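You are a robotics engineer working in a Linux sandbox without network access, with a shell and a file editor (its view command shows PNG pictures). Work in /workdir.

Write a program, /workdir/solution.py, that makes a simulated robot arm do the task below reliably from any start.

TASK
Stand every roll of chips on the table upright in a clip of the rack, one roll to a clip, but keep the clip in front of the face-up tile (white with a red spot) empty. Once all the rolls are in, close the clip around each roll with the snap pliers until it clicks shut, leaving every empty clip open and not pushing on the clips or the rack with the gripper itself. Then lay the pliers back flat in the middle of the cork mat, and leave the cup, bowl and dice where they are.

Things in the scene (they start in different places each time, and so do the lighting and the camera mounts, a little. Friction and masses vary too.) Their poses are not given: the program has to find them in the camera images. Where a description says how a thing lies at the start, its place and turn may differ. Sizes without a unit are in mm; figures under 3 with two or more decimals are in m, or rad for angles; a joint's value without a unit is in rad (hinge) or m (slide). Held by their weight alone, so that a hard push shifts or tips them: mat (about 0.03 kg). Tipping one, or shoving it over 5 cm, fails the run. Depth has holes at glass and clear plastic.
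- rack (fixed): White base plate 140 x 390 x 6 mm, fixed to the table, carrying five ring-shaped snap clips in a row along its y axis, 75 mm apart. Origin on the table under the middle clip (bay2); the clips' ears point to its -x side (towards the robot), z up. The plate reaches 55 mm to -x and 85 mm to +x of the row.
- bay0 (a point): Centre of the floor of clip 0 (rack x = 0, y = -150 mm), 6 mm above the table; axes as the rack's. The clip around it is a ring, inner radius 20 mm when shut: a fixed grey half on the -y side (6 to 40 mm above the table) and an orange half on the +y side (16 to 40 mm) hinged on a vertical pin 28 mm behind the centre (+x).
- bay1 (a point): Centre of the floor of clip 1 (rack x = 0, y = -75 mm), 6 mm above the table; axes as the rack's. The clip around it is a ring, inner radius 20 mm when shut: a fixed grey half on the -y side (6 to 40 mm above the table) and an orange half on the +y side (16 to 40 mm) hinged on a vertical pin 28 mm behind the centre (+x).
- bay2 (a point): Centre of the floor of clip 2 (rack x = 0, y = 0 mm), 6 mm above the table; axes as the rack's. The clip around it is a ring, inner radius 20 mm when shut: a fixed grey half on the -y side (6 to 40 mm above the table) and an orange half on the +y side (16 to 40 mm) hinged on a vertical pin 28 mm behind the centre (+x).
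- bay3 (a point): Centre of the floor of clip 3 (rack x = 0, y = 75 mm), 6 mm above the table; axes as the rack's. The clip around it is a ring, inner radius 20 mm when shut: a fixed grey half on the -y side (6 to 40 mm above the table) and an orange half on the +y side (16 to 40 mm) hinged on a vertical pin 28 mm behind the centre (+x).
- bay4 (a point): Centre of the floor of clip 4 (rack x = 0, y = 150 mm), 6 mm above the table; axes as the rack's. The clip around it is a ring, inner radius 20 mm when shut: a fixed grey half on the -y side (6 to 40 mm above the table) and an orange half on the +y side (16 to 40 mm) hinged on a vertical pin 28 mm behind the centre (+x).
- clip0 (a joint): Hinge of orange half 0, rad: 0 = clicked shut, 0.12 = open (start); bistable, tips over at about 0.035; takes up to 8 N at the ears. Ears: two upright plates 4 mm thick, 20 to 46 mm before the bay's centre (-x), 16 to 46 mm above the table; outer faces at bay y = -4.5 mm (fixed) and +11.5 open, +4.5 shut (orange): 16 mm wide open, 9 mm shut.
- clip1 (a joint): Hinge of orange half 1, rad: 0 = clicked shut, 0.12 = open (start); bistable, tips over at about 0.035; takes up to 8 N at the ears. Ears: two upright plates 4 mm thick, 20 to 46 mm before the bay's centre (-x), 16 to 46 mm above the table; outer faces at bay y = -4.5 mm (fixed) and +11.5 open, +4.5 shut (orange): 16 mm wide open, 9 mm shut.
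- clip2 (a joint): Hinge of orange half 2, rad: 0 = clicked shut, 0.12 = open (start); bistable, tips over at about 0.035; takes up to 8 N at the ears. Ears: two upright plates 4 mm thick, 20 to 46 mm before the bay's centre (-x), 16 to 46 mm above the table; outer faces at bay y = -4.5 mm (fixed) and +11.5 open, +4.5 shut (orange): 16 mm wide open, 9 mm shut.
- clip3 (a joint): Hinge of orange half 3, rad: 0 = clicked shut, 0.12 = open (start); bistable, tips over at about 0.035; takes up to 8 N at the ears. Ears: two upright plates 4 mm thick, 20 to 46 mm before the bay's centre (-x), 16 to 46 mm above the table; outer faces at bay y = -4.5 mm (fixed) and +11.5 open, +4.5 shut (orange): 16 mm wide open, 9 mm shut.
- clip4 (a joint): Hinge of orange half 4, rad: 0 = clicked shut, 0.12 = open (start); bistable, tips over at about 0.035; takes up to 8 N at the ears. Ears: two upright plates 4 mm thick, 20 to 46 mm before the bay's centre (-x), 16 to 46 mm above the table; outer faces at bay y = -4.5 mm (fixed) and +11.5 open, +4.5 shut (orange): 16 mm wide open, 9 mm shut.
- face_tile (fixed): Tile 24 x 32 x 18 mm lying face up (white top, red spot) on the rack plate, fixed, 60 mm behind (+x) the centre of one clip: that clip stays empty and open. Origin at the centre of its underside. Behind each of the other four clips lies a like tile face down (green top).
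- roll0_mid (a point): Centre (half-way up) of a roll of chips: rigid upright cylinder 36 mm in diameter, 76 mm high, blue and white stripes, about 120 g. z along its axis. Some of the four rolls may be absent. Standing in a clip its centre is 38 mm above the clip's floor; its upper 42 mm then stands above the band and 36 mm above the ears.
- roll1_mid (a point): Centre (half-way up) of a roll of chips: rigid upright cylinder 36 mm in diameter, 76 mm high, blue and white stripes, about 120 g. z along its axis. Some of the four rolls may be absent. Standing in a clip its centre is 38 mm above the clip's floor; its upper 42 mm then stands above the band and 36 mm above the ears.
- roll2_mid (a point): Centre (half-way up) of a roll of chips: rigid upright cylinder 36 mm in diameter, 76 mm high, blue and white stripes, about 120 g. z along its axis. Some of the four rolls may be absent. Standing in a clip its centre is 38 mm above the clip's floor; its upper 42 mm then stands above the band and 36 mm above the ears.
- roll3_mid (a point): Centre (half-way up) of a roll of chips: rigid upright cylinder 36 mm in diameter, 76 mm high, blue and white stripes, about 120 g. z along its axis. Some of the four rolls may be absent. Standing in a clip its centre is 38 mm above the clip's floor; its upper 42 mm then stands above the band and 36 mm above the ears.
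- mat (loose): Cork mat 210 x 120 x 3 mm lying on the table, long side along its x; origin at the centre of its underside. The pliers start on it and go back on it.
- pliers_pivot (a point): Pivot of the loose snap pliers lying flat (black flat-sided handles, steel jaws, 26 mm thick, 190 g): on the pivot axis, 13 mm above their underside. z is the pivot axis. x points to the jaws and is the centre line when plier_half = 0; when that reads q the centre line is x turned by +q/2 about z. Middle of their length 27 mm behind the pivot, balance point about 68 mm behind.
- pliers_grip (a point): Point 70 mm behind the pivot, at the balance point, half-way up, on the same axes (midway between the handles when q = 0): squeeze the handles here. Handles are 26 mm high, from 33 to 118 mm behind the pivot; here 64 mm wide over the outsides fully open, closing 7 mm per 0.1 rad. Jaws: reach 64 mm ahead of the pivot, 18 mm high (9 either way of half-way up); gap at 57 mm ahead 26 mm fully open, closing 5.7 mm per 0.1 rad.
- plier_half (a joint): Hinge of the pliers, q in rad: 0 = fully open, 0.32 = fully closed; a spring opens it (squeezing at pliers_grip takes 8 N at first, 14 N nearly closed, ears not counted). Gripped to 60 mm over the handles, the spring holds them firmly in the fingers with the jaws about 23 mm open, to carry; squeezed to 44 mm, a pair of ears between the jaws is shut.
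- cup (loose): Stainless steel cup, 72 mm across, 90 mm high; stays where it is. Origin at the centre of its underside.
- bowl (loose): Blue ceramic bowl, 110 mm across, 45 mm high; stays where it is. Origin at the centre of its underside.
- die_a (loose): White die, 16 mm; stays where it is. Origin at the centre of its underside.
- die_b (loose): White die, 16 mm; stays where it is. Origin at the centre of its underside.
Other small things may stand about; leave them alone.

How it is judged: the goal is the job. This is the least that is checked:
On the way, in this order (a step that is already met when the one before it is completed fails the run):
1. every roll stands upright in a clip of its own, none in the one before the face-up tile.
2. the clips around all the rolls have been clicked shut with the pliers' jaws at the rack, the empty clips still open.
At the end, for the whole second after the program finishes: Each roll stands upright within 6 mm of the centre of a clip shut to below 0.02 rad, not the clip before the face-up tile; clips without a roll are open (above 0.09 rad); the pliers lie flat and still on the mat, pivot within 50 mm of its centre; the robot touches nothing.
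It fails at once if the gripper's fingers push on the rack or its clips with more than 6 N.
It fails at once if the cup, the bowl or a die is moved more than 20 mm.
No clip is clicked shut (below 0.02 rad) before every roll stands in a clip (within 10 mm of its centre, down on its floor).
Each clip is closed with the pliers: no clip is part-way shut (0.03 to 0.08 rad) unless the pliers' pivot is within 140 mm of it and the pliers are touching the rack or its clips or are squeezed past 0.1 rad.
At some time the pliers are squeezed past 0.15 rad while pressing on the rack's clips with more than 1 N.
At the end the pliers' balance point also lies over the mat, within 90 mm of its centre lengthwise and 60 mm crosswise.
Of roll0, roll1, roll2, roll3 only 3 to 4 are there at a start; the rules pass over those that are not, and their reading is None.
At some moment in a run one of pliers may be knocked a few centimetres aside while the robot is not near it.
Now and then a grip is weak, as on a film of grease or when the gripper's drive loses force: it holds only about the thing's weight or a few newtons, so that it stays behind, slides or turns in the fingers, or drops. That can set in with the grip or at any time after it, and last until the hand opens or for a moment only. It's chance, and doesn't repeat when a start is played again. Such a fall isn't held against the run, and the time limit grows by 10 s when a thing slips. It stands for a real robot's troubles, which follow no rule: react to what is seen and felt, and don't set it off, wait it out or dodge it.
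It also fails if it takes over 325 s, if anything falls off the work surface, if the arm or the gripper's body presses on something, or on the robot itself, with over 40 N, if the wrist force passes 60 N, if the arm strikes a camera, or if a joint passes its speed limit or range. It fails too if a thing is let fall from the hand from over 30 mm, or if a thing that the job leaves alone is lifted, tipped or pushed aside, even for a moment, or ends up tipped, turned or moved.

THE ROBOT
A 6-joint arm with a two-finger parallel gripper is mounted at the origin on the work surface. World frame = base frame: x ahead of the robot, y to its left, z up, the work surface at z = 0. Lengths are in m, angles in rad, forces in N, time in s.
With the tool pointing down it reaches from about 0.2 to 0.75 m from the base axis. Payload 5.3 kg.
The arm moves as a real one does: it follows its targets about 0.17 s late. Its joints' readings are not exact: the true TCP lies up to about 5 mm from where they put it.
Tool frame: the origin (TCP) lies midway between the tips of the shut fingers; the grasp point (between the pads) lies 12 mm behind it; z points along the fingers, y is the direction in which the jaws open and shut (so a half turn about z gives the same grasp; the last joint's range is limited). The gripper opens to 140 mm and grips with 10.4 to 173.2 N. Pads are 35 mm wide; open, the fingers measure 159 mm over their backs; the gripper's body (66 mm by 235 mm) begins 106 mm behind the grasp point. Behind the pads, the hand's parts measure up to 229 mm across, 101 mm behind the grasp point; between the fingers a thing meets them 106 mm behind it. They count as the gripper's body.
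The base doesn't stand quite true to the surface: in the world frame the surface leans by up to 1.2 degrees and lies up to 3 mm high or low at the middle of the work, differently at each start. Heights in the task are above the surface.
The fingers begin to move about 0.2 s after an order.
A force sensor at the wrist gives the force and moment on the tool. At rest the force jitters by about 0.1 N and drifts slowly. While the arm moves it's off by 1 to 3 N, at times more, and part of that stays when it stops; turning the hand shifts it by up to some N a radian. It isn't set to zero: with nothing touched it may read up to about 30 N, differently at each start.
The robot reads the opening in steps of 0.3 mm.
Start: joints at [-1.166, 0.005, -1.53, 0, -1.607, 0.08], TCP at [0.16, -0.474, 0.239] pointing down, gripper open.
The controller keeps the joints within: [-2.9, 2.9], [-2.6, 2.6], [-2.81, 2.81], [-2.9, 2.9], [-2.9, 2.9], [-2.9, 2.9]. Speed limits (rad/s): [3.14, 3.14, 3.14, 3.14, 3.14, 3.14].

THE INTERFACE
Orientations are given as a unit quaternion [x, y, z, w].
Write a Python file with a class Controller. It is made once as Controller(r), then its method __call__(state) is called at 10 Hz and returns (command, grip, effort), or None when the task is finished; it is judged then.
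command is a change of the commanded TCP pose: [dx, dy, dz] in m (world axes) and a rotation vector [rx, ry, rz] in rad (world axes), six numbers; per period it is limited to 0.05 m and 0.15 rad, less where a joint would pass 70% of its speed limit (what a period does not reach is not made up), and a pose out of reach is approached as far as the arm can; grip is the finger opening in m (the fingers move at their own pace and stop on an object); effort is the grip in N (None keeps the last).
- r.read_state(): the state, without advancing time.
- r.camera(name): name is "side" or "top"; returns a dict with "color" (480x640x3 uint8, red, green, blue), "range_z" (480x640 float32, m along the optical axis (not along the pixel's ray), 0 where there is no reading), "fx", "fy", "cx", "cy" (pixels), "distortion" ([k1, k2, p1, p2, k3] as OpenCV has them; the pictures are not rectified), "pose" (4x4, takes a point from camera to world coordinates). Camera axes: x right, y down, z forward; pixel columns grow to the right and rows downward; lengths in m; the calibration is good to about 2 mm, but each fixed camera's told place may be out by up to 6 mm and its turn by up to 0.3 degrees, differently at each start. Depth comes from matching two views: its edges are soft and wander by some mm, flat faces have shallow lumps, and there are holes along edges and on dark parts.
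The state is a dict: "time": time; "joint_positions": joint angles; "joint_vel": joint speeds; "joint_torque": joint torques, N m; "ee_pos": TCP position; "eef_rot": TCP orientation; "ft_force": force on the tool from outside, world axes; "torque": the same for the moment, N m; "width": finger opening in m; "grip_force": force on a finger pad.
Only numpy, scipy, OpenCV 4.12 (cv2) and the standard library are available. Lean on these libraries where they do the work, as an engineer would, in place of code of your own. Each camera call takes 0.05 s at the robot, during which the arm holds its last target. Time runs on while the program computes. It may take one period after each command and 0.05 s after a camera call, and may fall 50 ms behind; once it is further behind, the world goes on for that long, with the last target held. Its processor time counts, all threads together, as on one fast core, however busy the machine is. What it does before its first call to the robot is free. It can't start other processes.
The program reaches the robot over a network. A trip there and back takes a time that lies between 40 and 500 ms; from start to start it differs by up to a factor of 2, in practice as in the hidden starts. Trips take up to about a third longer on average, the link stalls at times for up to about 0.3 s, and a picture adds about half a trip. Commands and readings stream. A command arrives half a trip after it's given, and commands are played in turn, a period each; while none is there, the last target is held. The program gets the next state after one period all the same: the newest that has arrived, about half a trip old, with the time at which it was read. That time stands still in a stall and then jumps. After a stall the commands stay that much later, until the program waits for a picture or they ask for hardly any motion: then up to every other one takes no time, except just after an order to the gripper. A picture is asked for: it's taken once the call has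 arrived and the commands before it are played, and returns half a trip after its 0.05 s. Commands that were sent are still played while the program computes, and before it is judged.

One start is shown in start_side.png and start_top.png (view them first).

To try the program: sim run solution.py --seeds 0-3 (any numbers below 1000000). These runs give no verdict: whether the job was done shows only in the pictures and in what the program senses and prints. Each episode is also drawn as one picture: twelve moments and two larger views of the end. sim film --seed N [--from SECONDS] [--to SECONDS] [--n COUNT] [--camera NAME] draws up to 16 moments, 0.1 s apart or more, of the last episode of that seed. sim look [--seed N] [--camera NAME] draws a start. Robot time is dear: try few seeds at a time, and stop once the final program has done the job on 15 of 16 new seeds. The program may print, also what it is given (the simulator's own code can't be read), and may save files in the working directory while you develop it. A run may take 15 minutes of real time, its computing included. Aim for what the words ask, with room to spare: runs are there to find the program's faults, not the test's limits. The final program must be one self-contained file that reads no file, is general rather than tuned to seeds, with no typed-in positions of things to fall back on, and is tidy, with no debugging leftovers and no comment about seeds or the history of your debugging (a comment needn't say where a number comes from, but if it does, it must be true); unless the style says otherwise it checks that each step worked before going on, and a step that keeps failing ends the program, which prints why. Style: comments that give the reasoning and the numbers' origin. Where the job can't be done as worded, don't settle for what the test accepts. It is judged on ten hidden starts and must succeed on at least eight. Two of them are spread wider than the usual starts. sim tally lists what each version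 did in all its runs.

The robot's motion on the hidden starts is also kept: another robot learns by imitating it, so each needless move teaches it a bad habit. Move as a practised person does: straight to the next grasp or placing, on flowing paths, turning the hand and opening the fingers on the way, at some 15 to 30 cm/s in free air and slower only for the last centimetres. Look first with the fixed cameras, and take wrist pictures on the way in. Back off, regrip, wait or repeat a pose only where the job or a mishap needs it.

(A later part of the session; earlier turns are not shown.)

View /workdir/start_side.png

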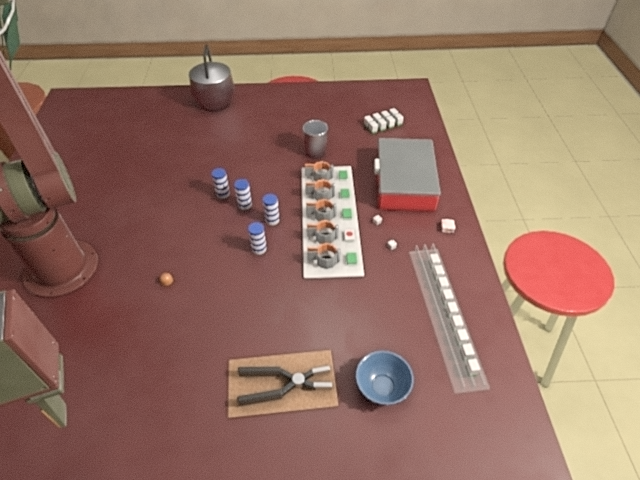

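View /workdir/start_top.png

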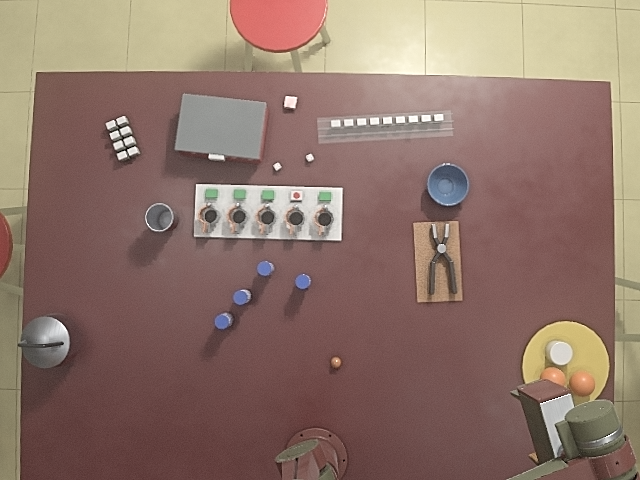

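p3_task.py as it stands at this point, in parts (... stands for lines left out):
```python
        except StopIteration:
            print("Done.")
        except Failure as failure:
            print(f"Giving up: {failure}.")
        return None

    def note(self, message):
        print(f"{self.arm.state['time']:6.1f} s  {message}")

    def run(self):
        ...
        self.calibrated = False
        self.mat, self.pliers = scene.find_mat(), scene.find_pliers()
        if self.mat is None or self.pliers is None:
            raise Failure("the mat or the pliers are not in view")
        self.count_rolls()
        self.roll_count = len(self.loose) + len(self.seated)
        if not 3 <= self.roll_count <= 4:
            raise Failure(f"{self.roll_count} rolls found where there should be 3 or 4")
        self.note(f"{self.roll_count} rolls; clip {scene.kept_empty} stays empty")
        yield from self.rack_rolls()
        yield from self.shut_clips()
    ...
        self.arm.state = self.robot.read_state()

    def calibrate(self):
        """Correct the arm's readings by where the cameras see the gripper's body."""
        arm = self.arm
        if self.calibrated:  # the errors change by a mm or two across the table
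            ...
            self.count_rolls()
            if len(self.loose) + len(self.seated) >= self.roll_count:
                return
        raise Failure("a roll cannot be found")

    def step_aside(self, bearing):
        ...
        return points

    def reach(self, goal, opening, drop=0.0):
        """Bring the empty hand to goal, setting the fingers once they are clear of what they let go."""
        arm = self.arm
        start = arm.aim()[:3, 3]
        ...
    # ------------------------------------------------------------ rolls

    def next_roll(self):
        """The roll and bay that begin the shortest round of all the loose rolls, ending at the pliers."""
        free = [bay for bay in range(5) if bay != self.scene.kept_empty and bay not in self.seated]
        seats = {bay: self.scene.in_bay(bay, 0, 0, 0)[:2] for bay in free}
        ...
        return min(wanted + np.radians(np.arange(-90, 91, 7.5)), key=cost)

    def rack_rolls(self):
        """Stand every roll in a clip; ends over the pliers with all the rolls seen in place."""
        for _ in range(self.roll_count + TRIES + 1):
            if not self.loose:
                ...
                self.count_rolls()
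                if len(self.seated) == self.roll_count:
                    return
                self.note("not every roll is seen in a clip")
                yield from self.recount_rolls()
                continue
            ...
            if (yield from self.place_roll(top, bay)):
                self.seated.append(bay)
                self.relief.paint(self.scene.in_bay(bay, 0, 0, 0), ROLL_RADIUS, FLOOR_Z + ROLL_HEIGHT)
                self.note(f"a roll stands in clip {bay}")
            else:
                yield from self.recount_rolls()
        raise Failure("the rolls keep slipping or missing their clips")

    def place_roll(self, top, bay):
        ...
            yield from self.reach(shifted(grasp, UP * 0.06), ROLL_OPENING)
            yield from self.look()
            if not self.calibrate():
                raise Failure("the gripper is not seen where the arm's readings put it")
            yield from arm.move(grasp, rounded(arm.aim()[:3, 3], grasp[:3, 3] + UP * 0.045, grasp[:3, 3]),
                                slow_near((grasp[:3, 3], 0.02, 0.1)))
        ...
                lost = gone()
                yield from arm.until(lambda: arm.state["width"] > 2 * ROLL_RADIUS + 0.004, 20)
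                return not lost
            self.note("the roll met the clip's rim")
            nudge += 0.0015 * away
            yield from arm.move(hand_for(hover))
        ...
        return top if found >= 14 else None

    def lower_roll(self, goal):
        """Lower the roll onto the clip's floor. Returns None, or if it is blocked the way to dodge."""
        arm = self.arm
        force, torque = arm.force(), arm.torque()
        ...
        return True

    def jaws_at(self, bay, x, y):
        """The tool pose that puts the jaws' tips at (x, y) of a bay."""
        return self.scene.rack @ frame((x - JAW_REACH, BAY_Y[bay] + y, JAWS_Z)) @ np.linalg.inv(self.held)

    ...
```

```bash
cd /workdir; python3 - <<'E'
s=open('p1_vision.py').read()
# per-view counts
s=s.replace("    Returns x, the number of samples that lie on an edge, and the number in view.","    Returns x and, for each view, how many samples lie on an edge and how many are in view.")
s=s.replace("slopes, shifts, in_view = [], [], 0","slopes, shifts, in_view = [], [], []").replace("in_view += seen.sum()","in_view.append(seen.sum())")
s=s.replace("    return x, int((abs(shift - J @ step) < 0.7).sum()), int(in_view)","    found = [(abs(shift - J @ step) < 0.7).sum() for J, shift in zip(slopes, shifts)]\n    return x, np.array(found), np.array(in_view)")
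s=s.replace("return T @ frame(x[:2], x[2]), found, in_view","return T @ frame(x[:2], x[2]), found.sum(), in_view.sum()")
s=s.replace("    return centre + x, found\n","    return centre + x, found.sum()\n")
s=s.replace("return x if found > max(40, 0.5 * in_view) else None","return x if found.sum() > max(40, 0.5 * in_view.sum()) and found.min() >= 12 else None")
s=s.replace("return pose_of(x), found / max(in_view, 60)","return pose_of(x), found / np.maximum(in_view, 40)")
s=s.replace('''        """Fit the pliers' steel parts; sigma is for x, y, z, yaw and pitch about where they are held."""''','''        """Fit the pliers' steel parts: their pose, and the share of their edges each camera confirms.

        sigma is for x, y, z, yaw and pitch about the place where they are held.
        """''')
s=s.replace("            if quality > 0.65:","            if quality.max() > 0.75 and quality.min() > 0.45:")
s=s.replace("        pose, quality = max(fits, key=lambda fit: fit[1])\n        return pose if quality > 0.5 else None","        pose, quality = max(fits, key=lambda fit: fit[1].sum())\n        return pose if quality.max() > 0.65 else None")
a=s.index("def fit_stripes");b=s.index("class Scene")
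s=s[:a]+'''def fit_stripes(cameras, roll, sigma):
    """Fit a roll to its stripes: its pose and the share of their edges found.

    sigma is for its shift in the table frame and for its two tilts about the gripped end.
    """
    gripped = frame((0, 0, ROLL_HEIGHT - 0.012))

    def pose_of(x):
        return shifted(roll, x[:3]) @ gripped @ frame((0, 0), 0, x[3], x[4]) @ np.linalg.inv(gripped)

    views = [(camera, (camera.red + camera.green) / 2, stripe_edges(camera, roll)) for camera in cameras]
    x, found, _ = fit_edges(views, pose_of, sigma, (2, 1.5, 1))
    return pose_of(x), found.sum() / sum(len(edges) for _, _, edges in views)


def roll_skin():
    """Points all over a roll about its centre, their normals, and which of them are blue."""
    ring = circle(1.0, 0.0, 12)[:, 0]
    points, normals, blue = [], [], []
    for z, is_blue in [(z, True) for z in STRIPES] + [(z - 0.0095, False) for z in STRIPES]:
        points.append(ROLL_RADIUS * ring + UP * z)
        normals.append(ring)
        blue += [is_blue] * 12
    for z, outward in ((ROLL_HEIGHT, UP), (0.0, -UP)):  # the top is blue, the underside white
        points.append(0.6 * ROLL_RADIUS * ring + UP * z)
        normals.append(np.tile(outward, (12, 1)))
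        blue += [z > 0] * 12
    return np.vstack(points) - UP * ROLL_HEIGHT / 2, np.vstack(normals), np.array(blue)


'''+s[b:]
s=s.replace('''    def fit_pliers(self''','''    def still_standing(self, top):
        """Whether a roll that was not picked out is either hidden by the arm or shows at its height."""
        disc = top + 0.4 * ROLL_EDGES[:, 0]
        heights = [np.median(np.nan_to_num(c.at(c.cloud, disc)[:, 2], nan=1.0)) for c in self.cameras]
        return all(z > 0.135 or abs(z - top[2]) < 0.014 for z in heights)

    def fallen_roll(self, standing):
        """The pose of a roll that lies, leans or is perched, apart from the standing ones; or None."""
        points = []
        for c in self.cameras:  # the bowl's blue is greener than the rolls'
            points.append(c.cloud[(c.blue - c.red > 30) & (c.blue - c.green > c.green - c.red + 8)])
        points = np.vstack(points)
        points = points[(points[:, 2] > 0) & (points[:, 2] < 0.13)]
        for top in standing:
            points = points[np.linalg.norm(points[:, :2] - top[:2], axis=1) > ROLL_RADIUS + 0.009]
        fits = []
        while len(points) > 40 and len(fits) < 3:
            near = spatial.distance.cdist(points[::4], points) < 0.05
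            patch = near[np.argmax(near.sum(1))]
            if patch.sum() < 40:
                break
            fits.append(self.match_roll(points[patch].mean(0) - UP * 0.008))
            points = points[~patch]
        roll, quality = max(fits, key=lambda fit: fit[1], default=(None, 0))
        return roll if quality > 0.62 else None

    def match_roll(self, near):
        """The roll pose near a point that best explains colour and depth, and how well (0 to 1)."""
        skin, normals, blue = roll_skin()
        maps = []
        for c in self.cameras:
            tint = (c.blue - c.red) / (c.blue + c.red + 1)  # about 0.35 on blue, 0 on white, -0.15 on the table
            shade = c.red - cv2.blur(c.red, (7, 7))
            is_blue = np.clip(tint / 0.2, 0, 1) * np.clip(0.9 - shade / 40, 0, 1)
            is_white = np.clip(1.4 - abs(tint - 0.03) / 0.13, 0, 1) * np.clip(0.8 + shade / 40, 0, 1)
            maps.append((c, cv2.merge([is_blue, is_white, c.depth])))

        def scores(centres, turns):
            points = centres[:, None] + np.einsum("nij,pj->npi", turns, skin)
            total = count = 0
            for c, image in maps:
                # Over a few cm the projection is as good as linear.
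                origin, *ends = c.project(near + np.vstack([np.zeros(3), 0.02 * np.eye(3)]))
                seen = sample(image, origin + (points - near) @ (np.array(ends) - origin) / 0.02)
                sight = (c.pose[:3, 3] - near) / np.linalg.norm(c.pose[:3, 3] - near)
                behind = seen[..., 2] - (points - c.pose[:3, 3]) @ c.pose[:3, 2]
                weight = np.clip(sight @ turns @ normals.T - 0.2, 0, None) * (behind > -0.06) * (seen[..., 2] > 0)
                match = np.where(blue, seen[..., 0], seen[..., 1]) * np.exp(-(behind / 0.016) ** 2)
                total, count = total + (weight * match).sum(1), count + weight.sum(1)
            return total / np.maximum(count, 20)

        # A random search over all directions that narrows on its best few; seeded, so it repeats.
        random = np.random.default_rng(0)
        centres = near + random.normal(0, 0.007, (6000, 3))
        turns = Rotation.random(6000, random)
        for spread in (1.0, 0.7, 0.45, 0.3, 0.2):
            best = np.repeat(np.argsort(-scores(centres, turns.as_matrix()))[:int(60 * spread)], 40)
            centres = centres[best] + random.normal(0, 0.004 * spread, (len(best), 3))
            turns = Rotation.from_rotvec(random.normal(0, 0.15 * spread, (len(best), 3))) * turns[best]
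        final = scores(centres, turns.as_matrix())
        roll = frame(centres[np.argmax(final)])
        roll[:3, :3] = turns[int(np.argmax(final))].as_matrix()
        return roll @ frame(-UP * ROLL_HEIGHT / 2), final.max()

    def ear_offset(self, bay):
        """Where the orange ear shows across its bay (about 10 mm open, 2.5 mm shut), or None if hidden."""
        ys = np.linspace(-0.006, 0.020, 27)
        points = np.array([self.in_bay(bay, x, y, EAR_Z) for y in ys for x in np.linspace(-0.043, -0.033, 5)])
        colour = self.top.at(self.top.rgb, points).reshape(len(ys), -1, 3).mean(1)
        orange = colour[:, 0] - colour[:, 2]
        if not self.top.sees(points).all() or np.ptp(orange) < 15:
            return None
        weight = np.clip(orange - (orange.min() + orange.max()) / 2, 0, None)
        return weight @ ys / weight.sum()

    def is_shut(self, bay):
        """Whether the orange ear has come over by more than half its 7 mm; None if it is hidden."""
        offset = self.ear_offset(bay)
        return None if offset is None else bool(self.open_ears[bay] - offset > 0.0035)

    def fit_pliers(self''')
s=s.replace('''        self.kept_empty = self.find_face_up_tile()
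''','''        self.kept_empty = self.find_face_up_tile()
        self.open_ears = [self.ear_offset(bay) or 0.010 for bay in range(5)]
''')
s=s.replace("from scipy import ndimage\n","from scipy import ndimage, spatial\n")
open('p1_vision.py','w').write(s)

s=open('p2_motion.py').read()
a=s.index("class Relief");b=s.index("def grid")
s=s[:a]+'''class Relief:
    """Height of what stands on the table, on a grid, for planning clear paths and grasps."""

    CELL, CORNER, SHAPE = 0.004, np.array([0.0, -0.8]), (250, 400)

    def __init__(self, scene):
        self.scene = scene
        self.loose = np.zeros(self.SHAPE)
        self.rack = np.zeros(self.SHAPE)  # from its drawing, since depth blurs thin walls lower than they are
        self.rack[self.cells(apply(scene.rack, grid(-0.055, 0.085, -0.195, 0.195, 0, 0.002)))] = FLOOR_Z
        for bay in range(5):
            for x, y, radius, height in ((TILE_X, -0.006, 0.014, TILE_Z), (TILE_X, 0.006, 0.014, TILE_Z),
                                         (0, 0.002, 0.028, BAND_Z), (-0.035, 0.004, 0.013, EAR_Z),
                                         (0.028, 0, 0.007, EAR_Z)):
                self.rack[self.disc(scene.in_bay(bay, x, y, 0), radius)] = height

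    def cells(self, points):
        index = np.round((points[..., :2] - self.CORNER) / self.CELL).astype(int)
        return tuple(np.moveaxis(np.clip(index, 0, np.array(self.SHAPE) - 1), -1, 0))

    def disc(self, centre, radius):
        x, y = np.ogrid[:self.SHAPE[0], :self.SHAPE[1]]
        centre = (np.asarray(centre)[:2] - self.CORNER) / self.CELL
        return np.hypot(x - centre[0], y - centre[1]) <= radius / self.CELL

    def update(self, hand):
        """Take in the newest top picture, except where the arm hides the table."""
        top = self.scene.top
        z = cv2.medianBlur(np.nan_to_num(top.cloud[..., 2]), 3)
        arm = cv2.dilate((z > 0.16).astype(np.float32), np.ones((9, 9)))  # with its smeared rim
        solid = (z > 0.014) & (arm == 0) & np.isfinite(top.cloud[..., 2])
        fresh = np.zeros(self.SHAPE)
        np.maximum.at(fresh, self.cells(top.cloud[solid]), z[solid])
        hidden = top.rectified(arm, frame((*self.CORNER, 0.04)), self.SHAPE, self.CELL).T > 0
        self.loose = np.where(hidden | self.disc(hand[:2, 3], 0.065), self.loose, fresh)

    def put(self, centre, radius, height):
        self.loose[self.disc(centre, radius)] = height

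    def clearance(self, points):
        """How far the lowest of the points is above whatever stands under it; the bare table aside."""
        cells = self.cells(points)
        below = np.maximum(self.loose[cells], self.rack[cells])
        return np.min(points[..., 2] - below, initial=1.0, where=below > 0)


'''+s[b:]
s=s.replace('''def grid(x0, x1, y0, y1, z):''','''def grid(x0, x1, y0, y1, z, step=0.006):''').replace("int((b - a) / 0.006) + 2","int((b - a) / step) + 2")
s=s.replace('''def rounded(''','''def hand_probes(opening, margin):
    """Points on the fingers and the body in the tool frame. A finger is 10 mm thick, more higher up."""
    x, inner, outer = 0.0175 + margin, opening / 2, opening / 2 + 0.011 + margin
    fingers = [grid(-x, x, side * inner, side * outer, z) for side in (-1, 1) for z in (0, -0.025, -0.06)]
    body = [grid(-0.036, 0.036, -0.12, 0.12, z, 0.015) for z in (-0.112, -0.17)]
    return np.vstack(fingers + body)


def rounded(''')
a=s.index("def poses_along");b=s.index("# ---------------------------------------------------------------- the arm")
s=s[:a]+'''def led_by(start, points):
    """Points from start straight to the beginning of a path, with the last 15 mm rounded into it."""
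    corner = points[0]
    rest = points[min(np.searchsorted(arc_length(points), 0.02), len(points) - 1):]
    before = corner + (start - corner) * min(1.0, 0.015 / np.linalg.norm(start - corner))
    after = corner + (rest[0] - corner) * min(1.0, 0.03 / np.linalg.norm(rest[0] - corner))
    return np.vstack([start, rounded(before, corner, after), rest])


def arc_length(points):
    return np.r_[0, np.cumsum(np.linalg.norm(np.diff(points, axis=0), axis=1) + 1e-9)]


def resampled(points, lengths, at):
    return np.transpose([np.interp(at, lengths, column) for column in np.transpose(points)])


class Path:
    """Tool poses along a line of points; the hand turns while it moves across, not while it rises or sinks.

    Its length s also counts turning, at the rate that makes FREE_SPEED equal to TURN_SPEED.
    """

    def __init__(self, start, points, goal):
        self.slerp = Slerp([0, 1], Rotation.from_matrix([start[:3, :3], goal[:3, :3]]))
        angle = Rotation.from_matrix(start[:3, :3].T @ goal[:3, :3]).magnitude()
        lengths = arc_length(points)
        points = resampled(points, lengths, np.linspace(0, lengths[-1], 600))
        across = arc_length(points * (1, 1, 0.03))
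        share = across / across[-1]
        knots = np.c_[points, share * share * (3 - 2 * share)]
        lengths = arc_length(knots * (1, 1, 1, angle * FREE_SPEED / TURN_SPEED))
        self.s = np.linspace(0, lengths[-1], max(int(lengths[-1] / 0.001), 20))
        self.knots = resampled(knots, lengths, self.s)
        self.positions = self.knots[:, :3]

    def poses(self, s):
        knots = resampled(self.knots, self.s, s)
        poses = np.tile(np.eye(4), (len(s), 1, 1))
        poses[:, :3, :3], poses[:, :3, 3] = self.slerp(knots[:, 3].clip(0, 1)).as_matrix(), knots[:, :3]
        return poses

    def timed(self, speed):
        """One pose a period, as fast as the speed limits, the bends and the acceleration allow."""
        step = self.s[1]
        heading = ndimage.uniform_filter1d(np.gradient(self.positions, step, axis=0), 7, axis=0, mode="nearest")
        bend = np.linalg.norm(np.gradient(heading, step, axis=0), axis=1)
        limit = np.minimum(speed ** 2, 1.5 * ACCELERATION / (bend + 1e-6))  # of the speed squared
        limit[[0, -1]] = 0
        ramp = 2 * ACCELERATION * self.s
        speeding_up = ramp + np.minimum.accumulate(limit - ramp)
        slowing_down = np.minimum.accumulate((limit + ramp)[::-1])[::-1] - ramp
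        v = np.sqrt(np.minimum(speeding_up, slowing_down).clip(0))
        times = np.r_[0, np.cumsum(2 * step / (v[:-1] + v[1:]))]
        s = np.interp(np.linspace(0, times[-1], int(times[-1] / PERIOD) + 2), times, self.s)
        # Averaging over two periods takes the jerk out of starting and stopping.
        return self.poses(np.convolve(np.r_[s, s[-1]], (0.5, 0.5), "valid"))


'''+s[b:]
s=s.replace('''PERIOD = 0.1
FREE_SPEED, TURN_SPEED, ACCELERATION = 0.28, 1.1, 0.7


class Arm''','class Arm').replace('''# ---------------------------------------------------------------- obstacles and paths
''','''# ---------------------------------------------------------------- obstacles and paths

PERIOD = 0.1
FREE_SPEED, TURN_SPEED, ACCELERATION = 0.28, 1.1, 0.7  # turning stays well under the joints' 2.2 rad/s

''')
a=s.index("    def at_rest");b=s.index("def slow_near")
s=s[:a]+'''    def move(self, goal, points=None, speed=None, stop=None, on_the_way=None):
        """Go to goal, straight or along points, no faster than speed(positions).

        on_the_way(position) is called each period. Returns False if stop() ended the move early.
        """
        start = self.aim()
        path = Path(start, np.array([start[:3, 3], goal[:3, 3]]) if points is None else points, goal)
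        for pose in path.timed((speed or slow_near())(path.positions)):
            if stop is not None and stop():
                return False
            if on_the_way is not None:
                on_the_way(pose[:3, 3])
            yield self.command(pose)
        return True


'''+s[b:]
open('p2_motion.py','w').write(s)
E
cat > p3_task.py <<'E'


# ---------------------------------------------------------------- the job

# The fingertips go 25 mm down a roll, which leaves them 11 mm above the ears once it is in its clip.
ROLL_BITE = 0.025
ROLL_OPENING, ROLL_RELEASE, ROLL_SQUEEZE = 0.062, 0.050, 0.020
ROLL_EFFORT = 18.0  # ample for 1.2 N of weight, yet a roll that meets a rim slips at about 30 N
# An open clip's orange half stands 3.4 mm off (28 mm x 0.12 rad), so the play is greatest half that way over.
SEAT_Y = 0.0017
HOVER_Z = EAR_Z + 0.014  # underside of a carried roll, with room for it to have slid in the fingers
ABOVE_ROLLS = FLOOR_Z + ROLL_HEIGHT + 0.006

PLIERS_OPENING, PLIERS_CARRY, PLIERS_SHUT = 0.088, 0.061, 0.042
PLIERS_CARRY_Q = 0.07  # the handles splay, so the pads bear on them 87 mm behind the pivot, 67 mm apart
PLIERS_EFFORT = 45.0  # spring and ears need about 30 N at the pads' front edges
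PLIERS_TIP_Z = 0.005  # fingertips above the pliers' underside
JAWS_Z = 0.031  # half-way up the ears
JAWS_OUT, JAWS_IN = -0.064, -0.030  # jaw tips in a bay: off the white plate where they show, and 16 mm over the ears
OPEN_EARS_Y = 0.004  # middle of the open ears near their ends

SENSOR_BEHIND = 0.25  # from the TCP back to where moments are read, measured by pressing on the table
WRIST_TURN = 2.5  # the last joint reads the bearing less the hand's yaw, and stops at 2.9
TRIES = 5


def bearing_of(point):
    return np.arctan2(point[1], point[0])


def wrist_allows(hand):
    return abs((bearing_of(hand[:3, 3]) - yaw_of(hand) + np.pi) % (2 * np.pi) - np.pi) < WRIST_TURN


class Controller:
    def __init__(self, r):
        self.robot = r
        self.scene = self.arm = self.relief = None
        self.hands = None  # the tool's pose at the last top and side pictures
        self.calibrated = False
        self.mat = self.pliers = None
        self.standing = []  # centres of the tops of the upright rolls
        self.roll_count = 0
        self.held = None  # pose of what is carried, in the tool frame
        self.shut = set()
        self.job = self.run()

    def __call__(self, state):
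        if self.arm is not None:
            self.arm.state = state
        try:
            return next(self.job), self.arm.grip, self.arm.effort
        except StopIteration:
            print("Done.")
        except Failure as failure:
            print(f"Giving up: {failure}.")
        return None

    def note(self, message):
        print(f"{self.arm.state['time']:6.1f} s  {message}")

    def run(self):
        self.scene = scene = Scene(self.robot.camera("top"), self.robot.camera("side"))
        self.arm = Arm(self.robot, scene.table)
        self.relief = Relief(scene)
        self.mat, self.pliers = scene.find_mat(), scene.find_pliers()
        if self.mat is None or self.pliers is None:
            raise Failure("the mat or the pliers are not in view")
        self.count_rolls()
        self.roll_count = len(self.standing)
        if not 3 <= self.roll_count <= 4:
            raise Failure(f"{self.roll_count} rolls found where there should be 3 or 4")
        self.note(f"{self.roll_count} rolls; clip {scene.kept_empty} stays empty")
        yield from self.rack_rolls()
        yield from self.shut_clips()

    # ------------------------------------------------------------ looking

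    def look(self, settle=2):
        """Take both pictures. The arm follows 0.17 s late, so the side one, which needs it at rest, is last."""
        yield from self.arm.hold(settle)
        self.hands = []
        for name, camera in zip(("top", "side"), self.scene.cameras):
            camera.load(self.robot.camera(name))
            self.arm.state = self.robot.read_state()
            self.hands.append(self.arm.pose())

    def calibrate(self):
        """Correct the arm's readings by where the cameras see the gripper's body."""
        if self.calibrated:  # the errors change by only a mm or two across the table
            x = self.scene.fit_marker(self.hands, (0.001, 0.001, 0.0005, 0.002), (3, 1.5))
        else:
            x = self.scene.fit_marker(self.hands, (0.01, 0.01, 0.01, 0.02), (9, 3, 1.5))
        if x is not None:
            self.arm.shift, self.arm.twist = self.arm.shift + x[:3], self.arm.twist + x[3]
            self.calibrated = True

    def count_rolls(self):
        """Bring the upright rolls and the relief up to date; rolls the arm hides are remembered."""
        seen = self.scene.standing_rolls()
        unseen = [top for top in self.standing if all(np.linalg.norm(top - s) > 0.03 for s in seen)]
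        self.standing = seen + [top for top in unseen if self.scene.still_standing(top)]
        self.relief.update(self.arm.pose())
        for top in self.standing:
            self.relief.put(top, ROLL_RADIUS, top[2])

    def bay_of(self, top):
        """The clip in which a roll rightly stands, or None."""
        for bay in range(5):
            if bay != self.scene.kept_empty and np.linalg.norm((top - self.scene.in_bay(bay, 0, 0, 0))[:2]) < 0.008:
                return bay
        return None

    def filled_bays(self):
        return sorted(bay for bay in map(self.bay_of, self.standing) if bay is not None)

    def look_around(self, search):
        """Look until search() gives something, moving the arm aside only if it has to."""
        for bearing in (None, -1.0, 1.0):
            if bearing is not None:
                start = self.arm.aim()[:3, 3]
                goal = hand_down((0.42 * np.cos(bearing), 0.42 * np.sin(bearing), 0.2), bearing - 0.8)
                yield from self.arm.move(goal, arch(start, goal[:3, 3], 0.2, max(0.0, 0.12 - start[2])))
            yield from self.look(4)
            found = search()
            if found is not None:
                return found
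        return None

    # ------------------------------------------------------------ travelling

    def clear_arch(self, start, goal, probes, rise=0.0, drop=0.0):
        """The lowest, roundest arch on which the probes (points fixed to the tool) clear everything."""
        a, b = start[:3, 3], goal[:3, 3]
        lowest = max(a[2] + rise + 0.02 * (rise > 0), b[2] + drop + 0.02 * (drop > 0))
        for height, steep in itertools.product(lowest + np.arange(0, 0.1, 0.015), (0, 0.5, 0.9)):
            points = arch(a, b, height, rise + steep * (height - a[2] - rise), drop + steep * (height - b[2] - drop))
            path = Path(start, points, goal)
            poses = path.poses(path.s[::6])
            underway = np.minimum(*(np.linalg.norm(poses[:, :2, 3] - p[:2], axis=1) for p in (a, b))) > 0.004
            swept = poses[underway, None, :3, 3] + probes @ poses[underway, :3, :3].transpose(0, 2, 1)
            if self.relief.clearance(swept) > 0.008:
                break
        return points

    def reach(self, goal, opening, drop=0.0):
        """Bring the empty hand to goal, setting the fingers once they are clear of what they let go."""
        arm = self.arm
        start, end = arm.aim()[:3, 3], goal[:3, 3]
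        rise = max(0.0, ABOVE_ROLLS - start[2])
        if start[2] > 0.19:  # from high up, one slope down
            over = np.r_[end[:2], max(end[2] + drop + 0.04, 0.14)]
            points = np.vstack([start, rounded((start + over) / 2, over, end + UP * drop), end])
        else:
            probes = hand_probes(max(opening, arm.grip), 0.008)
            points = self.clear_arch(arm.aim(), goal, probes, rise, drop)

        def open_when_clear(position):
            if position[2] >= start[2] + rise - 0.001:
                arm.grip = opening

        yield from arm.move(goal, points, slow_near((end, 0.012 * (drop > 0), 0.06)), on_the_way=open_when_clear)

    def let_go(self, opening, size):
        self.arm.grip = opening
        if not (yield from self.arm.until(lambda: self.arm.state["width"] > size + 0.004, 30)):
            raise Failure("the fingers do not open")

    # ------------------------------------------------------------ rolls

    def rack_rolls(self):
        """Stand every roll in a clip; ends over the pliers with all the rolls seen in place."""
        for _ in range(self.roll_count + 2 * TRIES):
            if len(self.standing) < self.roll_count:
                yield from self.recover_roll()
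            elif len(self.filled_bays()) < self.roll_count:
                yield from self.place_roll(*self.next_roll())
            else:
                yield from self.hover_over_pliers()
                self.count_rolls()
                if len(self.filled_bays()) == self.roll_count:
                    return
                self.note("not every roll is seen in a clip")
        raise Failure("the rolls keep slipping or missing their clips")

    def next_roll(self):
        """The roll and bay that begin the shortest round of all the loose rolls, ending at the pliers."""
        loose = [top for top in self.standing if self.bay_of(top) is None]
        filled = self.filled_bays()
        seats = {bay: self.scene.in_bay(bay, 0, 0, 0)[:2] for bay in range(5)
                 if bay != self.scene.kept_empty and bay not in filled}
        hand = self.arm.aim()[:2, 3]

        def length(plan):
            stops = [hand, *(p for top, bay in zip(*plan) for p in (top[:2], seats[bay])), self.pliers[:2, 3]]
            return arc_length(stops)[-1] + np.ptp(BAY_Y[[*plan[1], *filled]])  # the pliers' way along the row

        count = min(len(loose), len(seats))
        tops, bays = min(itertools.product(itertools.permutations(loose, count),
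                                           itertools.permutations(seats, count)), key=length)
        return tops[0], bays[0]

    def grasp_on(self, top, wanted):
        """A grasp from above, turned as little from the wanted yaw as leaves room round the fingers."""
        rings = [hand_probes(ROLL_OPENING, margin) for margin in (0.0, 0.004, 0.008, 0.012)]

        def cost(yaw):
            hand = hand_down(top - UP * ROLL_BITE, yaw)
            cramped = sum(self.relief.clearance(apply(hand, probes)) < 0.004 for probes in rings)
            return 2 * cramped + abs(yaw - wanted) + 100 * (not wrist_allows(hand))

        return hand_down(top - UP * ROLL_BITE, min(wanted + np.radians(np.arange(-90, 136, 7.5)), key=cost))

    def roll_gone(self):
        return self.arm.state["width"] < 2 * ROLL_RADIUS - 0.005

    def grip_roll(self, roll):
        """Close on the roll whose underside is at the given pose; returns whether it is held."""
        arm = self.arm
        yield from arm.hold(1)
        arm.grip, arm.effort = ROLL_SQUEEZE, ROLL_EFFORT
        closed = yield from arm.until(lambda: arm.state["width"] < 2 * ROLL_RADIUS + 0.003, 25)
        self.held = np.linalg.inv(arm.pose()) @ roll
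        self.held[1, 3] = 0  # the fingers centre it between them
        return closed and not self.roll_gone()

    def place_roll(self, top, bay):
        """Take one roll to a clip. If it gets there it counts as standing again, in its new place."""
        arm, scene = self.arm, self.scene
        self.standing = [other for other in self.standing if other is not top]
        seat = scene.in_bay(bay, 0, SEAT_Y, FLOOR_Z + 0.001)
        # Over the clip the hand is turned so that the side camera looks straight between the fingers.
        show = bearing_of(seat - scene.side.pose[:3, 3]) - np.pi
        self.relief.put(top, ROLL_RADIUS + 0.010, 0)
        grasp = self.grasp_on(top, show)
        if self.calibrated:
            yield from self.reach(grasp, ROLL_OPENING, ABOVE_ROLLS - grasp[2, 3])
        else:
            yield from self.reach(shifted(grasp, UP * 0.06), ROLL_OPENING)
            yield from self.look(3)
            self.calibrate()
            if not self.calibrated:
                raise Failure("the gripper is not seen where the arm's readings put it")
            end = grasp[:3, 3]
            points = np.vstack([rounded(arm.aim()[:3, 3], end + UP * 0.05, end + UP * 0.03), end])
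            yield from arm.move(grasp, points, slow_near((end, 0.012, 0.06)))
        home = frame(top - UP * ROLL_HEIGHT, yaw_of(grasp))
        if (yield from self.grip_roll(home)):
            # Straight up at first: a roll that stays behind is then not tipped over, nor one in a clip jammed.
            rise = HOVER_Z - FLOOR_Z if home[2, 3] > 0 else 0.02
            hover = self.hand_for(frame((*seat[:2], HOVER_Z), show))
            probes = apply(self.held, circle(ROLL_RADIUS + 0.006, 0, 24)[:, 0])
            yield from arm.move(hover, self.clear_arch(arm.aim(), hover, probes, rise), stop=self.roll_gone)
            if (yield from self.insert_roll(frame(seat, show))):
                self.standing.append(np.r_[seat[:2], FLOOR_Z + ROLL_HEIGHT])
                self.relief.put(seat, ROLL_RADIUS, FLOOR_Z + ROLL_HEIGHT)
                self.note(f"a roll stands in clip {bay}")
                return
            if not self.roll_gone():
                self.note("the roll is set down to be gripped afresh")
                upright = self.free_place(lambda spot: [self.hand_for(frame(spot, show))])
                yield from self.set_roll_down(upright[0])
                return
        self.note("the roll is not in the fingers")
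        yield from self.let_go(ROLL_OPENING, 0.05)

    def hand_for(self, pose):
        return pose @ np.linalg.inv(self.held)

    def insert_roll(self, seat):
        """From above a clip: see how the roll sits in the fingers, lower it in and let go."""
        arm = self.arm
        for attempt in range(3):
            if self.roll_gone():
                return False
            yield from self.look()
            roll = None if self.roll_gone() else self.see_held_roll()
            if roll is None:
                return False
            self.held = np.linalg.inv(arm.pose()) @ roll
            if len(self.standing) == len(self.filled_bays()):  # the pliers are next, and may have been knocked
                self.find_pliers()
            dodge = yield from self.lower_roll(seat, 0.010 if attempt else 0.018)
            if dodge is None:
                inside = not self.roll_gone()
                yield from self.let_go(ROLL_RELEASE, 2 * ROLL_RADIUS)
                return inside
            self.note("the roll met the clip's rim")
            yield from arm.move(self.hand_for(shifted(seat, UP * (HOVER_Z - seat[2, 3]))))
            seat = shifted(seat, 0.002 * dodge)
        return False

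    def see_held_roll(self):
        """The pose of the roll in the fingers, from its stripes in the side picture, or None."""
        side, expected = [self.scene.side], self.arm.pose() @ self.held
        # One view cannot tell lower from nearer. A big miss can only be a slide down the pads, since
        # nothing has pushed the roll sideways; a small one is shared between the two.
        fits = [fit_stripes(side, shifted(expected, -UP * slide), (0.004, 0.0005, 0.008, 0.08, 0.08))
                for slide in (0, 0.006, 0.012, 0.018)]
        roll, quality = max(fits, key=lambda fit: fit[1] - 2 * abs(fit[0][2, 3] - expected[2, 3]))
        self.note(f"DBG held {np.round((roll-expected)[:3,3]*1000,1)} {np.round(roll[:2,2],3)} {[round(f[1],2) for f in fits]}")
        if abs(roll[2, 3] - expected[2, 3]) < 0.0045 and np.linalg.norm((roll - expected)[:3, 2]) < 0.035:
            roll, quality = fit_stripes(side, expected, (0.004, 0.0015, 0.0015, 0.015, 0.015))
        else:
            self.note("the roll has shifted in the fingers")
        self.note(f"DBG held {np.round((roll-expected)[:3,3]*1000,1)} {np.round(roll[:2,2],3)} {quality:.2f}")
        return roll if quality > 0.6 and roll[2, 2] > np.cos(0.25) else None

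    def lower_roll(self, seat, rim_speed):
        """Lower the roll onto the clip's floor. Returns None, or if it is blocked the way to dodge."""
        arm = self.arm
        force, torque = arm.force(), arm.torque()
        goal = self.hand_for(seat)
        start, end = arm.aim()[:3, 3], goal[:3, 3].copy()
        reach_down = end[2] - seat[2, 3]  # from the fingertips to the roll's underside
        goal[2, 3] = end[2] = max(end[2], EAR_Z + 0.007)  # should it have slid up, it falls the last few mm

        def speed(positions):
            # News of a contact takes about 0.5 s to come back, so the rim is passed slowly.
            underside = positions[:, 2] - reach_down
            return np.select([underside > EAR_Z + 0.001, underside > BAND_Z - 0.006], [0.1, rim_speed], 0.06)

        def blocked():  # 5 N is clear of the sensor's 3 N error in motion
            return arm.force()[2] - force[2] > 5 and arm.pose()[2, 3] > end[2] + 0.006

        lined_up = np.r_[end[:2], min(start[2], reach_down + EAR_Z + 0.004)]
        points = np.vstack([rounded(start, np.r_[end[:2], start[2]], lined_up), end])
        if (yield from arm.move(goal, points, speed, stop=blocked)):
            yield from arm.until(lambda: blocked() or arm.pose()[2, 3] - reach_down < BAND_Z - 0.015, 20)
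            if not blocked():
                return None
        # The line of the force meets the roll's underside where the rim is touched.
        push, moment = arm.force() - force, arm.torque() - torque
        lever = SENSOR_BEHIND + reach_down
        touch = np.array([-moment[1] - lever * push[0], moment[0] - lever * push[1], 0]) / push[2]
        self.note(f"DBG touch {touch} {push} {arm.pose()[2, 3] - reach_down}")
        return -touch / np.linalg.norm(touch)

    # ------------------------------------------------------------ rolls after a mishap

    def recover_roll(self):
        """Find the roll that is unaccounted for, and stand it on the table if it has fallen."""
        def search():
            self.count_rolls()
            if len(self.standing) >= self.roll_count:
                return "standing"
            return self.scene.fallen_roll(self.standing)

        last = None
        for _ in range(2 * TRIES):
            roll = yield from self.look_around(search)
            if roll is None:
                raise Failure("a roll cannot be found")
            if isinstance(roll, str):
                return
            if last is not None and np.linalg.norm((roll - last)[:3, 3]) < 0.005:
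                yield from self.right_roll(roll)
                return
            last = roll  # it may still be rolling
        raise Failure("a fallen roll does not come to rest")

    def free_place(self, hands_at):
        """The tool poses hands_at(spot) for the nearest bare spot of table at which all of them have room."""
        here = self.arm.aim()[:3, 3]
        spots = [np.array([r * np.cos(b), r * np.sin(b), 0.001])
                 for r in np.arange(0.36, 0.6, 0.02) for b in np.arange(-0.9, 0.9, 0.04)]
        patch, probes = grid(-0.055, 0.055, -0.055, 0.055, 0), hand_probes(ROLL_OPENING, 0.008)
        for spot in sorted(spots, key=lambda spot: np.linalg.norm(spot - here)):
            on_mat = np.all(abs(apply(np.linalg.inv(self.mat), spot)[:2]) < (0.17, 0.125))
            if not on_mat and self.relief.clearance(patch + spot) > 0:
                hands = hands_at(spot)
                if all(wrist_allows(hand) and self.relief.clearance(apply(hand, probes)) > 0.012 for hand in hands):
                    return hands
        raise Failure("there is no room to set a roll down")

    def set_roll_down(self, goal, rise=0.0):
        arm = self.arm
        skin = apply(self.held, 1.2 * roll_skin()[0] + UP * ROLL_HEIGHT / 2)
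        points = self.clear_arch(arm.aim(), goal, np.vstack([skin, hand_probes(0.036, 0.004)]), rise, 0.035)
        force = arm.force()
        if (yield from arm.move(goal, points, slow_near((goal[:3, 3], 0.012, 0.02)), stop=self.roll_gone)):
            yield from arm.hold(3)
        yield from self.let_go(ROLL_OPENING, 0.05)
        if arm.aim()[2, 3] < 0.11:
            yield from arm.move(shifted(arm.aim(), UP * (0.11 - arm.aim()[2, 3])))

    def right_roll(self, roll):
        """Stand a fallen roll on the table, blue end up.

        The hand leans up to 45 degrees towards the blue end to grip it and 45 degrees the other way to
        set it down. The wrist can only lean so far sideways to the arm, so a roll that lies otherwise,
        or is hemmed in, is first lifted from above and laid down that way in the open.
        """
        arm = self.arm
        axis = roll[:3, 2]
        tilt, heading = np.arccos(axis[2]), bearing_of(axis)
        roll = frame(roll[:3, 3], heading, tilt)  # its y axis, on which the fingers close, is level
        for along in (0.012, 0.038, 0.064):
            self.relief.put(apply(roll, UP * along), ROLL_RADIUS + 0.009, 0)
        self.note(f"a roll is tilted by {np.degrees(tilt):.0f} degrees")
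        self.note(f"DBG {roll[:3,3]} {heading}")

        def grasps(lean):
            upper = ROLL_HEIGHT / 2 + 0.022 * np.cos(tilt)
            for depth, along in itertools.product((0.011, 0.007, 0.004), (0, 0.01, -0.01, 0.02, -0.02)):
                yaw = nearest_half_turn(heading, bearing_of(roll[:3, 3]) - 0.8)
                hand = frame(apply(roll, UP * (upper + along)), heading, lean) @ hand_down((0, 0), yaw - heading)
                hand = hand @ frame(UP * depth)
                hand[2, 3] = max(hand[2, 3], 0.0175 * np.sin(lean) + 0.005)  # the pads' corners off the table
                yield hand

        lean = max(0.0, tilt - np.pi / 4)
        sideways = abs(np.cos(heading - bearing_of(roll[:3, 3]))) < 0.55
        options = [(True, lean)] * int(lean < 0.2 or (sideways and lean < 0.9)) + [(False, 0.0)]
        for (stand, lean), opening, margin in itertools.product(options, (ROLL_OPENING, ROLL_RELEASE), (0.004, 0.001)):
            probes = hand_probes(opening, margin)
            grasp = next((hand for hand in grasps(lean) if self.relief.clearance(apply(hand, probes)) > 0.002), None)
            if grasp is not None:
                break
        else:
            raise Failure("there is no room for the fingers round a fallen roll")
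        yield from self.reach(grasp, opening, max(0.03, ABOVE_ROLLS - grasp[2, 3]))
        if not (yield from self.grip_roll(roll)):
            yield from self.let_go(opening, 0.044)
            yield from arm.move(shifted(arm.aim(), UP * 0.08))
            return

        def hands_at(spot):
            ways = [bearing_of(spot) + side * np.pi / 2 for side in (-1, 1)]
            if stand:
                places = [frame(spot, way) for way in ways]
            else:
                places = [frame(spot + UP * ROLL_RADIUS, way, np.pi / 2) @ frame(-UP * ROLL_HEIGHT / 2) for way in ways]
            place = max(places, key=lambda T: np.trace(self.hand_for(T)[:3, :3].T @ grasp[:3, :3]))
            later = [frame(spot + UP * 0.02, yaw_of(self.hand_for(place)), lean) @ hand_down((0, 0), 0)
                     for lean in (-np.pi / 4, np.pi / 4) if not stand]
            return [self.hand_for(place), *later]

        yield from self.set_roll_down(self.free_place(hands_at)[0], 0.04)

    # ------------------------------------------------------------ pliers

    def find_pliers(self):
        """Update the pliers' pose from the last pictures; returns it, or None if they do not show."""
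        pliers = self.scene.find_pliers(self.pliers)
        if pliers is not None:
            self.pliers = pliers
        return pliers

    def find_mat(self):
        mat = self.scene.find_mat(self.mat)
        self.mat = self.mat if mat is None else mat

    def pliers_grasp(self):
        grip = apply(self.pliers, (-PLIERS_GRIP, 0, 0))
        on_mat = np.all(abs(apply(np.linalg.inv(self.mat), grip)[:2]) < (0.12, 0.09))
        return hand_down((*grip[:2], MAT_Z * on_mat + PLIERS_TIP_Z), yaw_of(self.pliers))

    def hover_over_pliers(self):
        yield from self.reach(shifted(self.pliers_grasp(), UP * 0.055), PLIERS_OPENING)
        yield from self.look(3)
        self.calibrate()

    def shut_clips(self):
        """From over the pliers: shut the filled clips and put the pliers back, gripping afresh after a slip."""
        for attempt in range(TRIES + 1):
            if self.find_pliers() is None and (yield from self.look_around(self.find_pliers)) is None:
                raise Failure("the pliers cannot be found")
            self.find_mat()
            self.check_clips()
            off_middle = np.linalg.norm((apply(self.pliers, (-PLIERS_MIDDLE, 0, 0)) - self.mat[:3, 3])[:2])
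            self.note(f"DBG off middle {off_middle:.4f} {self.shut}")
            if self.shut.issuperset(self.filled_bays()) and off_middle < 0.015:
                return
            if attempt < TRIES:
                yield from self.use_pliers()
                yield from self.look()
        raise Failure("the pliers keep slipping, or a clip does not shut")

    def check_clips(self):
        self.note(f"DBG ears {[None if (e:=self.scene.ear_offset(b)) is None else round((self.scene.open_ears[b]-e)*1000,1) for b in range(5)]}")
        for bay in sorted(self.shut):
            if self.scene.is_shut(bay) is False:
                self.note(f"clip {bay} is still open")
                self.shut.remove(bay)

    def pliers_gone(self):
        return self.arm.state["grip_force"] < 1.0  # their spring presses with about 8 N

    def use_pliers(self):
        """One round with the pliers; it ends with the hand empty and above them."""
        arm = self.arm
        if (yield from self.take_pliers()):
            back = None  # where to draw back to from the last clip
            for _ in range(self.roll_count + 2):
                todo = [bay for bay in self.filled_bays() if bay not in self.shut]
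                bay = todo[0] if todo else None
                goal = self.hand_for(self.pliers_home()) if bay is None else self.jaws_at(bay, JAWS_OUT, OPEN_EARS_Y)
                if not (yield from self.carry_pliers(goal, back, laying=bay is None)) or bay is None:
                    break
                yield from self.look()
                self.find_mat()
                self.check_clips()
                if self.see_held_pliers():
                    back = self.jaws_at(bay, JAWS_OUT, 0)
                    if (yield from self.snap(bay)):
                        continue
                    yield from arm.move(back)
                yield from self.lower_pliers()
                break
            else:
                raise Failure("a clip does not stay shut")
        yield from arm.hold(2)
        self.pliers = arm.aim() @ self.held
        yield from self.let_go(PLIERS_OPENING, 0.07)
        if arm.aim()[2, 3] < 0.055:
            yield from arm.move(shifted(arm.aim(), UP * (0.063 - arm.aim()[2, 3])))

    def take_pliers(self):
        arm = self.arm
        if np.linalg.norm((self.pliers_grasp() - arm.aim())[:2, 3]) > 0.08:
            yield from self.hover_over_pliers()
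            self.find_pliers()
        grasp = self.pliers_grasp()
        start, end = arm.aim()[:3, 3], grasp[:3, 3]
        self.relief.update(arm.pose())
        footprint = apply(self.pliers, grid(-0.13, 0.075, -0.05, 0.05, 0, 0.002))
        self.relief.loose[self.relief.cells(footprint)] = 0
        if not wrist_allows(grasp) or self.relief.clearance(apply(grasp, hand_probes(PLIERS_OPENING, 0.002))) < 0:
            raise Failure("the pliers lie where the fingers cannot get at their handles")
        points = np.vstack([rounded(start, np.r_[end[:2], start[2]], end + UP * 0.035), end])
        yield from arm.move(grasp, points, slow_near((end, 0.015, 0.06)))
        yield from arm.hold(1)
        arm.grip, arm.effort = PLIERS_CARRY, PLIERS_EFFORT
        yield from arm.until(lambda: arm.state["width"] < PLIERS_CARRY + 0.002, 20)
        # The fingers square the pliers up between them.
        self.held = frame((PLIERS_GRIP, 0, end[2] - PLIERS_TIP_Z + PLIERS_HALF - arm.pose()[2, 3]))
        self.held = frame((0, 0), roll=np.pi) @ self.held
        return not self.pliers_gone()

    def pliers_home(self):
        """The pivot's pose with the pliers lying along the mat, the middle of their length on its centre."""
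        yaw = nearest_half_turn(yaw_of(self.mat), bearing_of(self.mat[:3, 3]))
        return frame((*self.mat[:2, 3], MAT_Z + PLIERS_HALF + 0.001), yaw) @ frame((PLIERS_MIDDLE, 0))

    def jaws_at(self, bay, x, y):
        """The tool pose that puts the jaws' tips at (x, y) of a bay."""
        return self.hand_for(self.scene.rack @ frame((x - JAW_REACH, BAY_Y[bay] + y, JAWS_Z)))

    def carry_pliers(self, goal, back, laying):
        """Carry them low to goal, first drawing back off the ears if they are on some."""
        arm = self.arm
        probes = apply(self.held, grid(-0.124, 0.068, -0.04, 0.04, -PLIERS_HALF, 0.008))
        if back is None:
            points = self.clear_arch(arm.aim(), goal, probes, 0.005, 0.005 * laying)
        else:
            points = led_by(arm.aim()[:3, 3], self.clear_arch(back, goal, probes, 0, 0.005 * laying))
        speed = slow_near((goal[:3, 3], 0.008 * laying, 0.03), (arm.aim()[:3, 3], 0.02, 0.12))
        if (yield from arm.move(goal, points, speed, stop=self.pliers_gone)):
            return True
        self.note("the pliers are not in the fingers")
        return False

    def see_held_pliers(self):
        """Measure where the jaws are; returns whether the pliers still sit well enough in the fingers."""
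        arm = self.arm
        expected = arm.pose() @ self.held
        pose, quality = self.scene.fit_pliers(expected, PLIERS_CARRY_Q, (0.005, 0.002, 0.002, 0.02, 0.04), (3, 1.5, 1.5))
        miss = apply(np.linalg.inv(expected) @ pose, (JAW_REACH, 0, 0)) - (JAW_REACH, 0, 0)
        self.note(f"DBG pliers {np.round(miss*1000,1)} {np.round(quality,2)} w {arm.state['width']:.4f} f {arm.state['grip_force']:.1f} {self.held[0,3]:.4f}")
        held = np.linalg.inv(arm.pose()) @ frame((*pose[:2, 3], expected[2, 3]), yaw_of(pose))
        slid = abs(held[0, 3] - PLIERS_GRIP)
        if quality.max() < 0.55 or abs(miss[2]) > 0.008 or slid > 0.012 or self.pliers_gone():
            self.note("the pliers have shifted in the fingers")
            return False
        self.held = held
        return True

    def snap(self, bay):
        """Put the jaws over a clip's ears and squeeze; returns whether the handles closed far enough."""
        arm = self.arm
        force = arm.force()
        out, lined_up, goal = (self.jaws_at(bay, x, OPEN_EARS_Y) for x in (JAWS_OUT + 0.003, -0.053, JAWS_IN))
        points = np.vstack([rounded(arm.aim()[:3, 3], out[:3, 3], lined_up[:3, 3]), goal[:3, 3]])
        yield from arm.move(goal, points, slow_near((goal[:3, 3], 0.1, 0.05)))
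        # Only the orange ear moves, so the pliers go over to the fixed one as they close.
        for share in (0.34, 0.67, 1.0):
            arm.grip = PLIERS_CARRY + share * (PLIERS_SHUT - PLIERS_CARRY)
            yield arm.command(self.jaws_at(bay, JAWS_IN, OPEN_EARS_Y * (1 - share)))
        # Shut ears stop the handles at about 44.5 mm, as measured.
        closed = yield from arm.until(lambda: arm.state["width"] < 0.047, 20)
        closed = closed and not self.pliers_gone()
        self.note(f"DBG squeezed w {arm.state['width']:.4f} f {arm.state['grip_force']:.1f} {np.round(self.scene.rack[:3,:3].T@(arm.force()-force),1)}")
        arm.grip = PLIERS_CARRY
        yield from arm.until(lambda: arm.state["width"] > PLIERS_CARRY - 0.008, 20)
        if closed:
            self.shut.add(bay)
        self.note(f"clip {bay} is squeezed shut" if closed else f"the pliers did not close on clip {bay}")
        return closed

    def lower_pliers(self):
        """Set them on the table before the rack, to be gripped afresh. Fallen ones are not pressed on."""
        arm = self.arm
        if not self.pliers_gone():
            goal = shifted(arm.aim(), UP * (PLIERS_TIP_Z + 0.001 - arm.aim()[2, 3]))
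            yield from arm.move(goal, speed=slow_near((goal[:3, 3], 0.1, 0.04)))
E
sh mk.sh; cat > b5.py <<'E'
from rp import *
import time
r=Run('51215')
for i in (11,12,13):
    r.load(i);st=r.S.standing_rolls();t=time.time();f=r.S.fallen_roll(st);print(i,len(st),time.time()-t,None if f is None else (f[:3,3]*1000,f[:3,2]))
    T,q=r.S.match_roll(r.S.in_bay(2,.05,.037,.035));print(q,T[:3,3]*1000,T[:3,2], (lambda a:(a[0][:3,3]*1000,a[0][:3,2],a[1]))(fit_stripes(r.S.cameras,T,(.003,.003,.003,.1,.1))))
print([r.S.match_roll(p)[1] for p in (r.S.in_bay(1,0,0,.03),r.S.top.onto((np.array([185]),np.array([424])),.02)[0],r.S.in_bay(4,0,0,.05))])
r=Run('49120')
print(r.S.open_ears)
for i in range(8,14):
    r.load(i);print([None if (e:=r.S.ear_offset(b)) is None else round(e*1000,1) for b in range(5)])
E
python3 b5.py
```

```text
11 1 0.5577294826507568 None
0.3094261806291933 [681.09  60.6   13.45] [-0.    0.92 -0.39] (array([682.95,  58.58,   9.48]), array([-0.04,  0.94, -0.34]), np.float64(0.14285714285714285))
12 2 0.23483777046203613 (array([640.83,  94.54,  46.14]), array([ 0.92,  0.14, -0.36]))
0.7736358635797831 [640.51  92.87  47.32] [ 0.92  0.16 -0.35] (array([639.99,  92.24,  49.3 ]), array([ 0.92,  0.16, -0.37]), np.float64(0.9761904761904762))
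13 2 0.23202896118164062 (array([640.55,  94.88,  47.3 ]), array([ 0.93,  0.1 , -0.35]))
0.7766721298111782 [640.47  94.7   46.29] [ 0.94  0.1  -0.33] (array([639.96,  92.58,  49.32]), array([ 0.92,  0.14, -0.36]), np.float64(0.9603174603174603))
[np.float64(0.41397367122839684), np.float64(0.4732728173568438), np.float64(0.8041863641324687)]
[np.float64(0.010446446629584624), np.float64(0.010614772079566083), np.float64(0.01020952874400301), np.float64(0.009944099473579764), np.float64(0.009661258857232105)]
[np.float64(10.6), np.float64(11.2), np.float64(10.8), np.float64(10.6), np.float64(9.9)]
[np.float64(10.4), np.float64(11.2), np.float64(11.0), np.float64(10.5), np.float64(9.7)]
[np.float64(3.0), np.float64(11.1), np.float64(10.9), np.float64(10.6), np.float64(9.8)]
[np.float64(2.9), np.float64(10.8), np.float64(2.8), np.float64(10.6), np.float64(9.9)]
[np.float64(2.9), np.float64(10.8), np.float64(2.6), np.float64(2.7), np.float64(9.7)]
[np.float64(2.9), np.float64(11.1), np.float64(2.7), np.float64(2.8), np.float64(2.6)]
```

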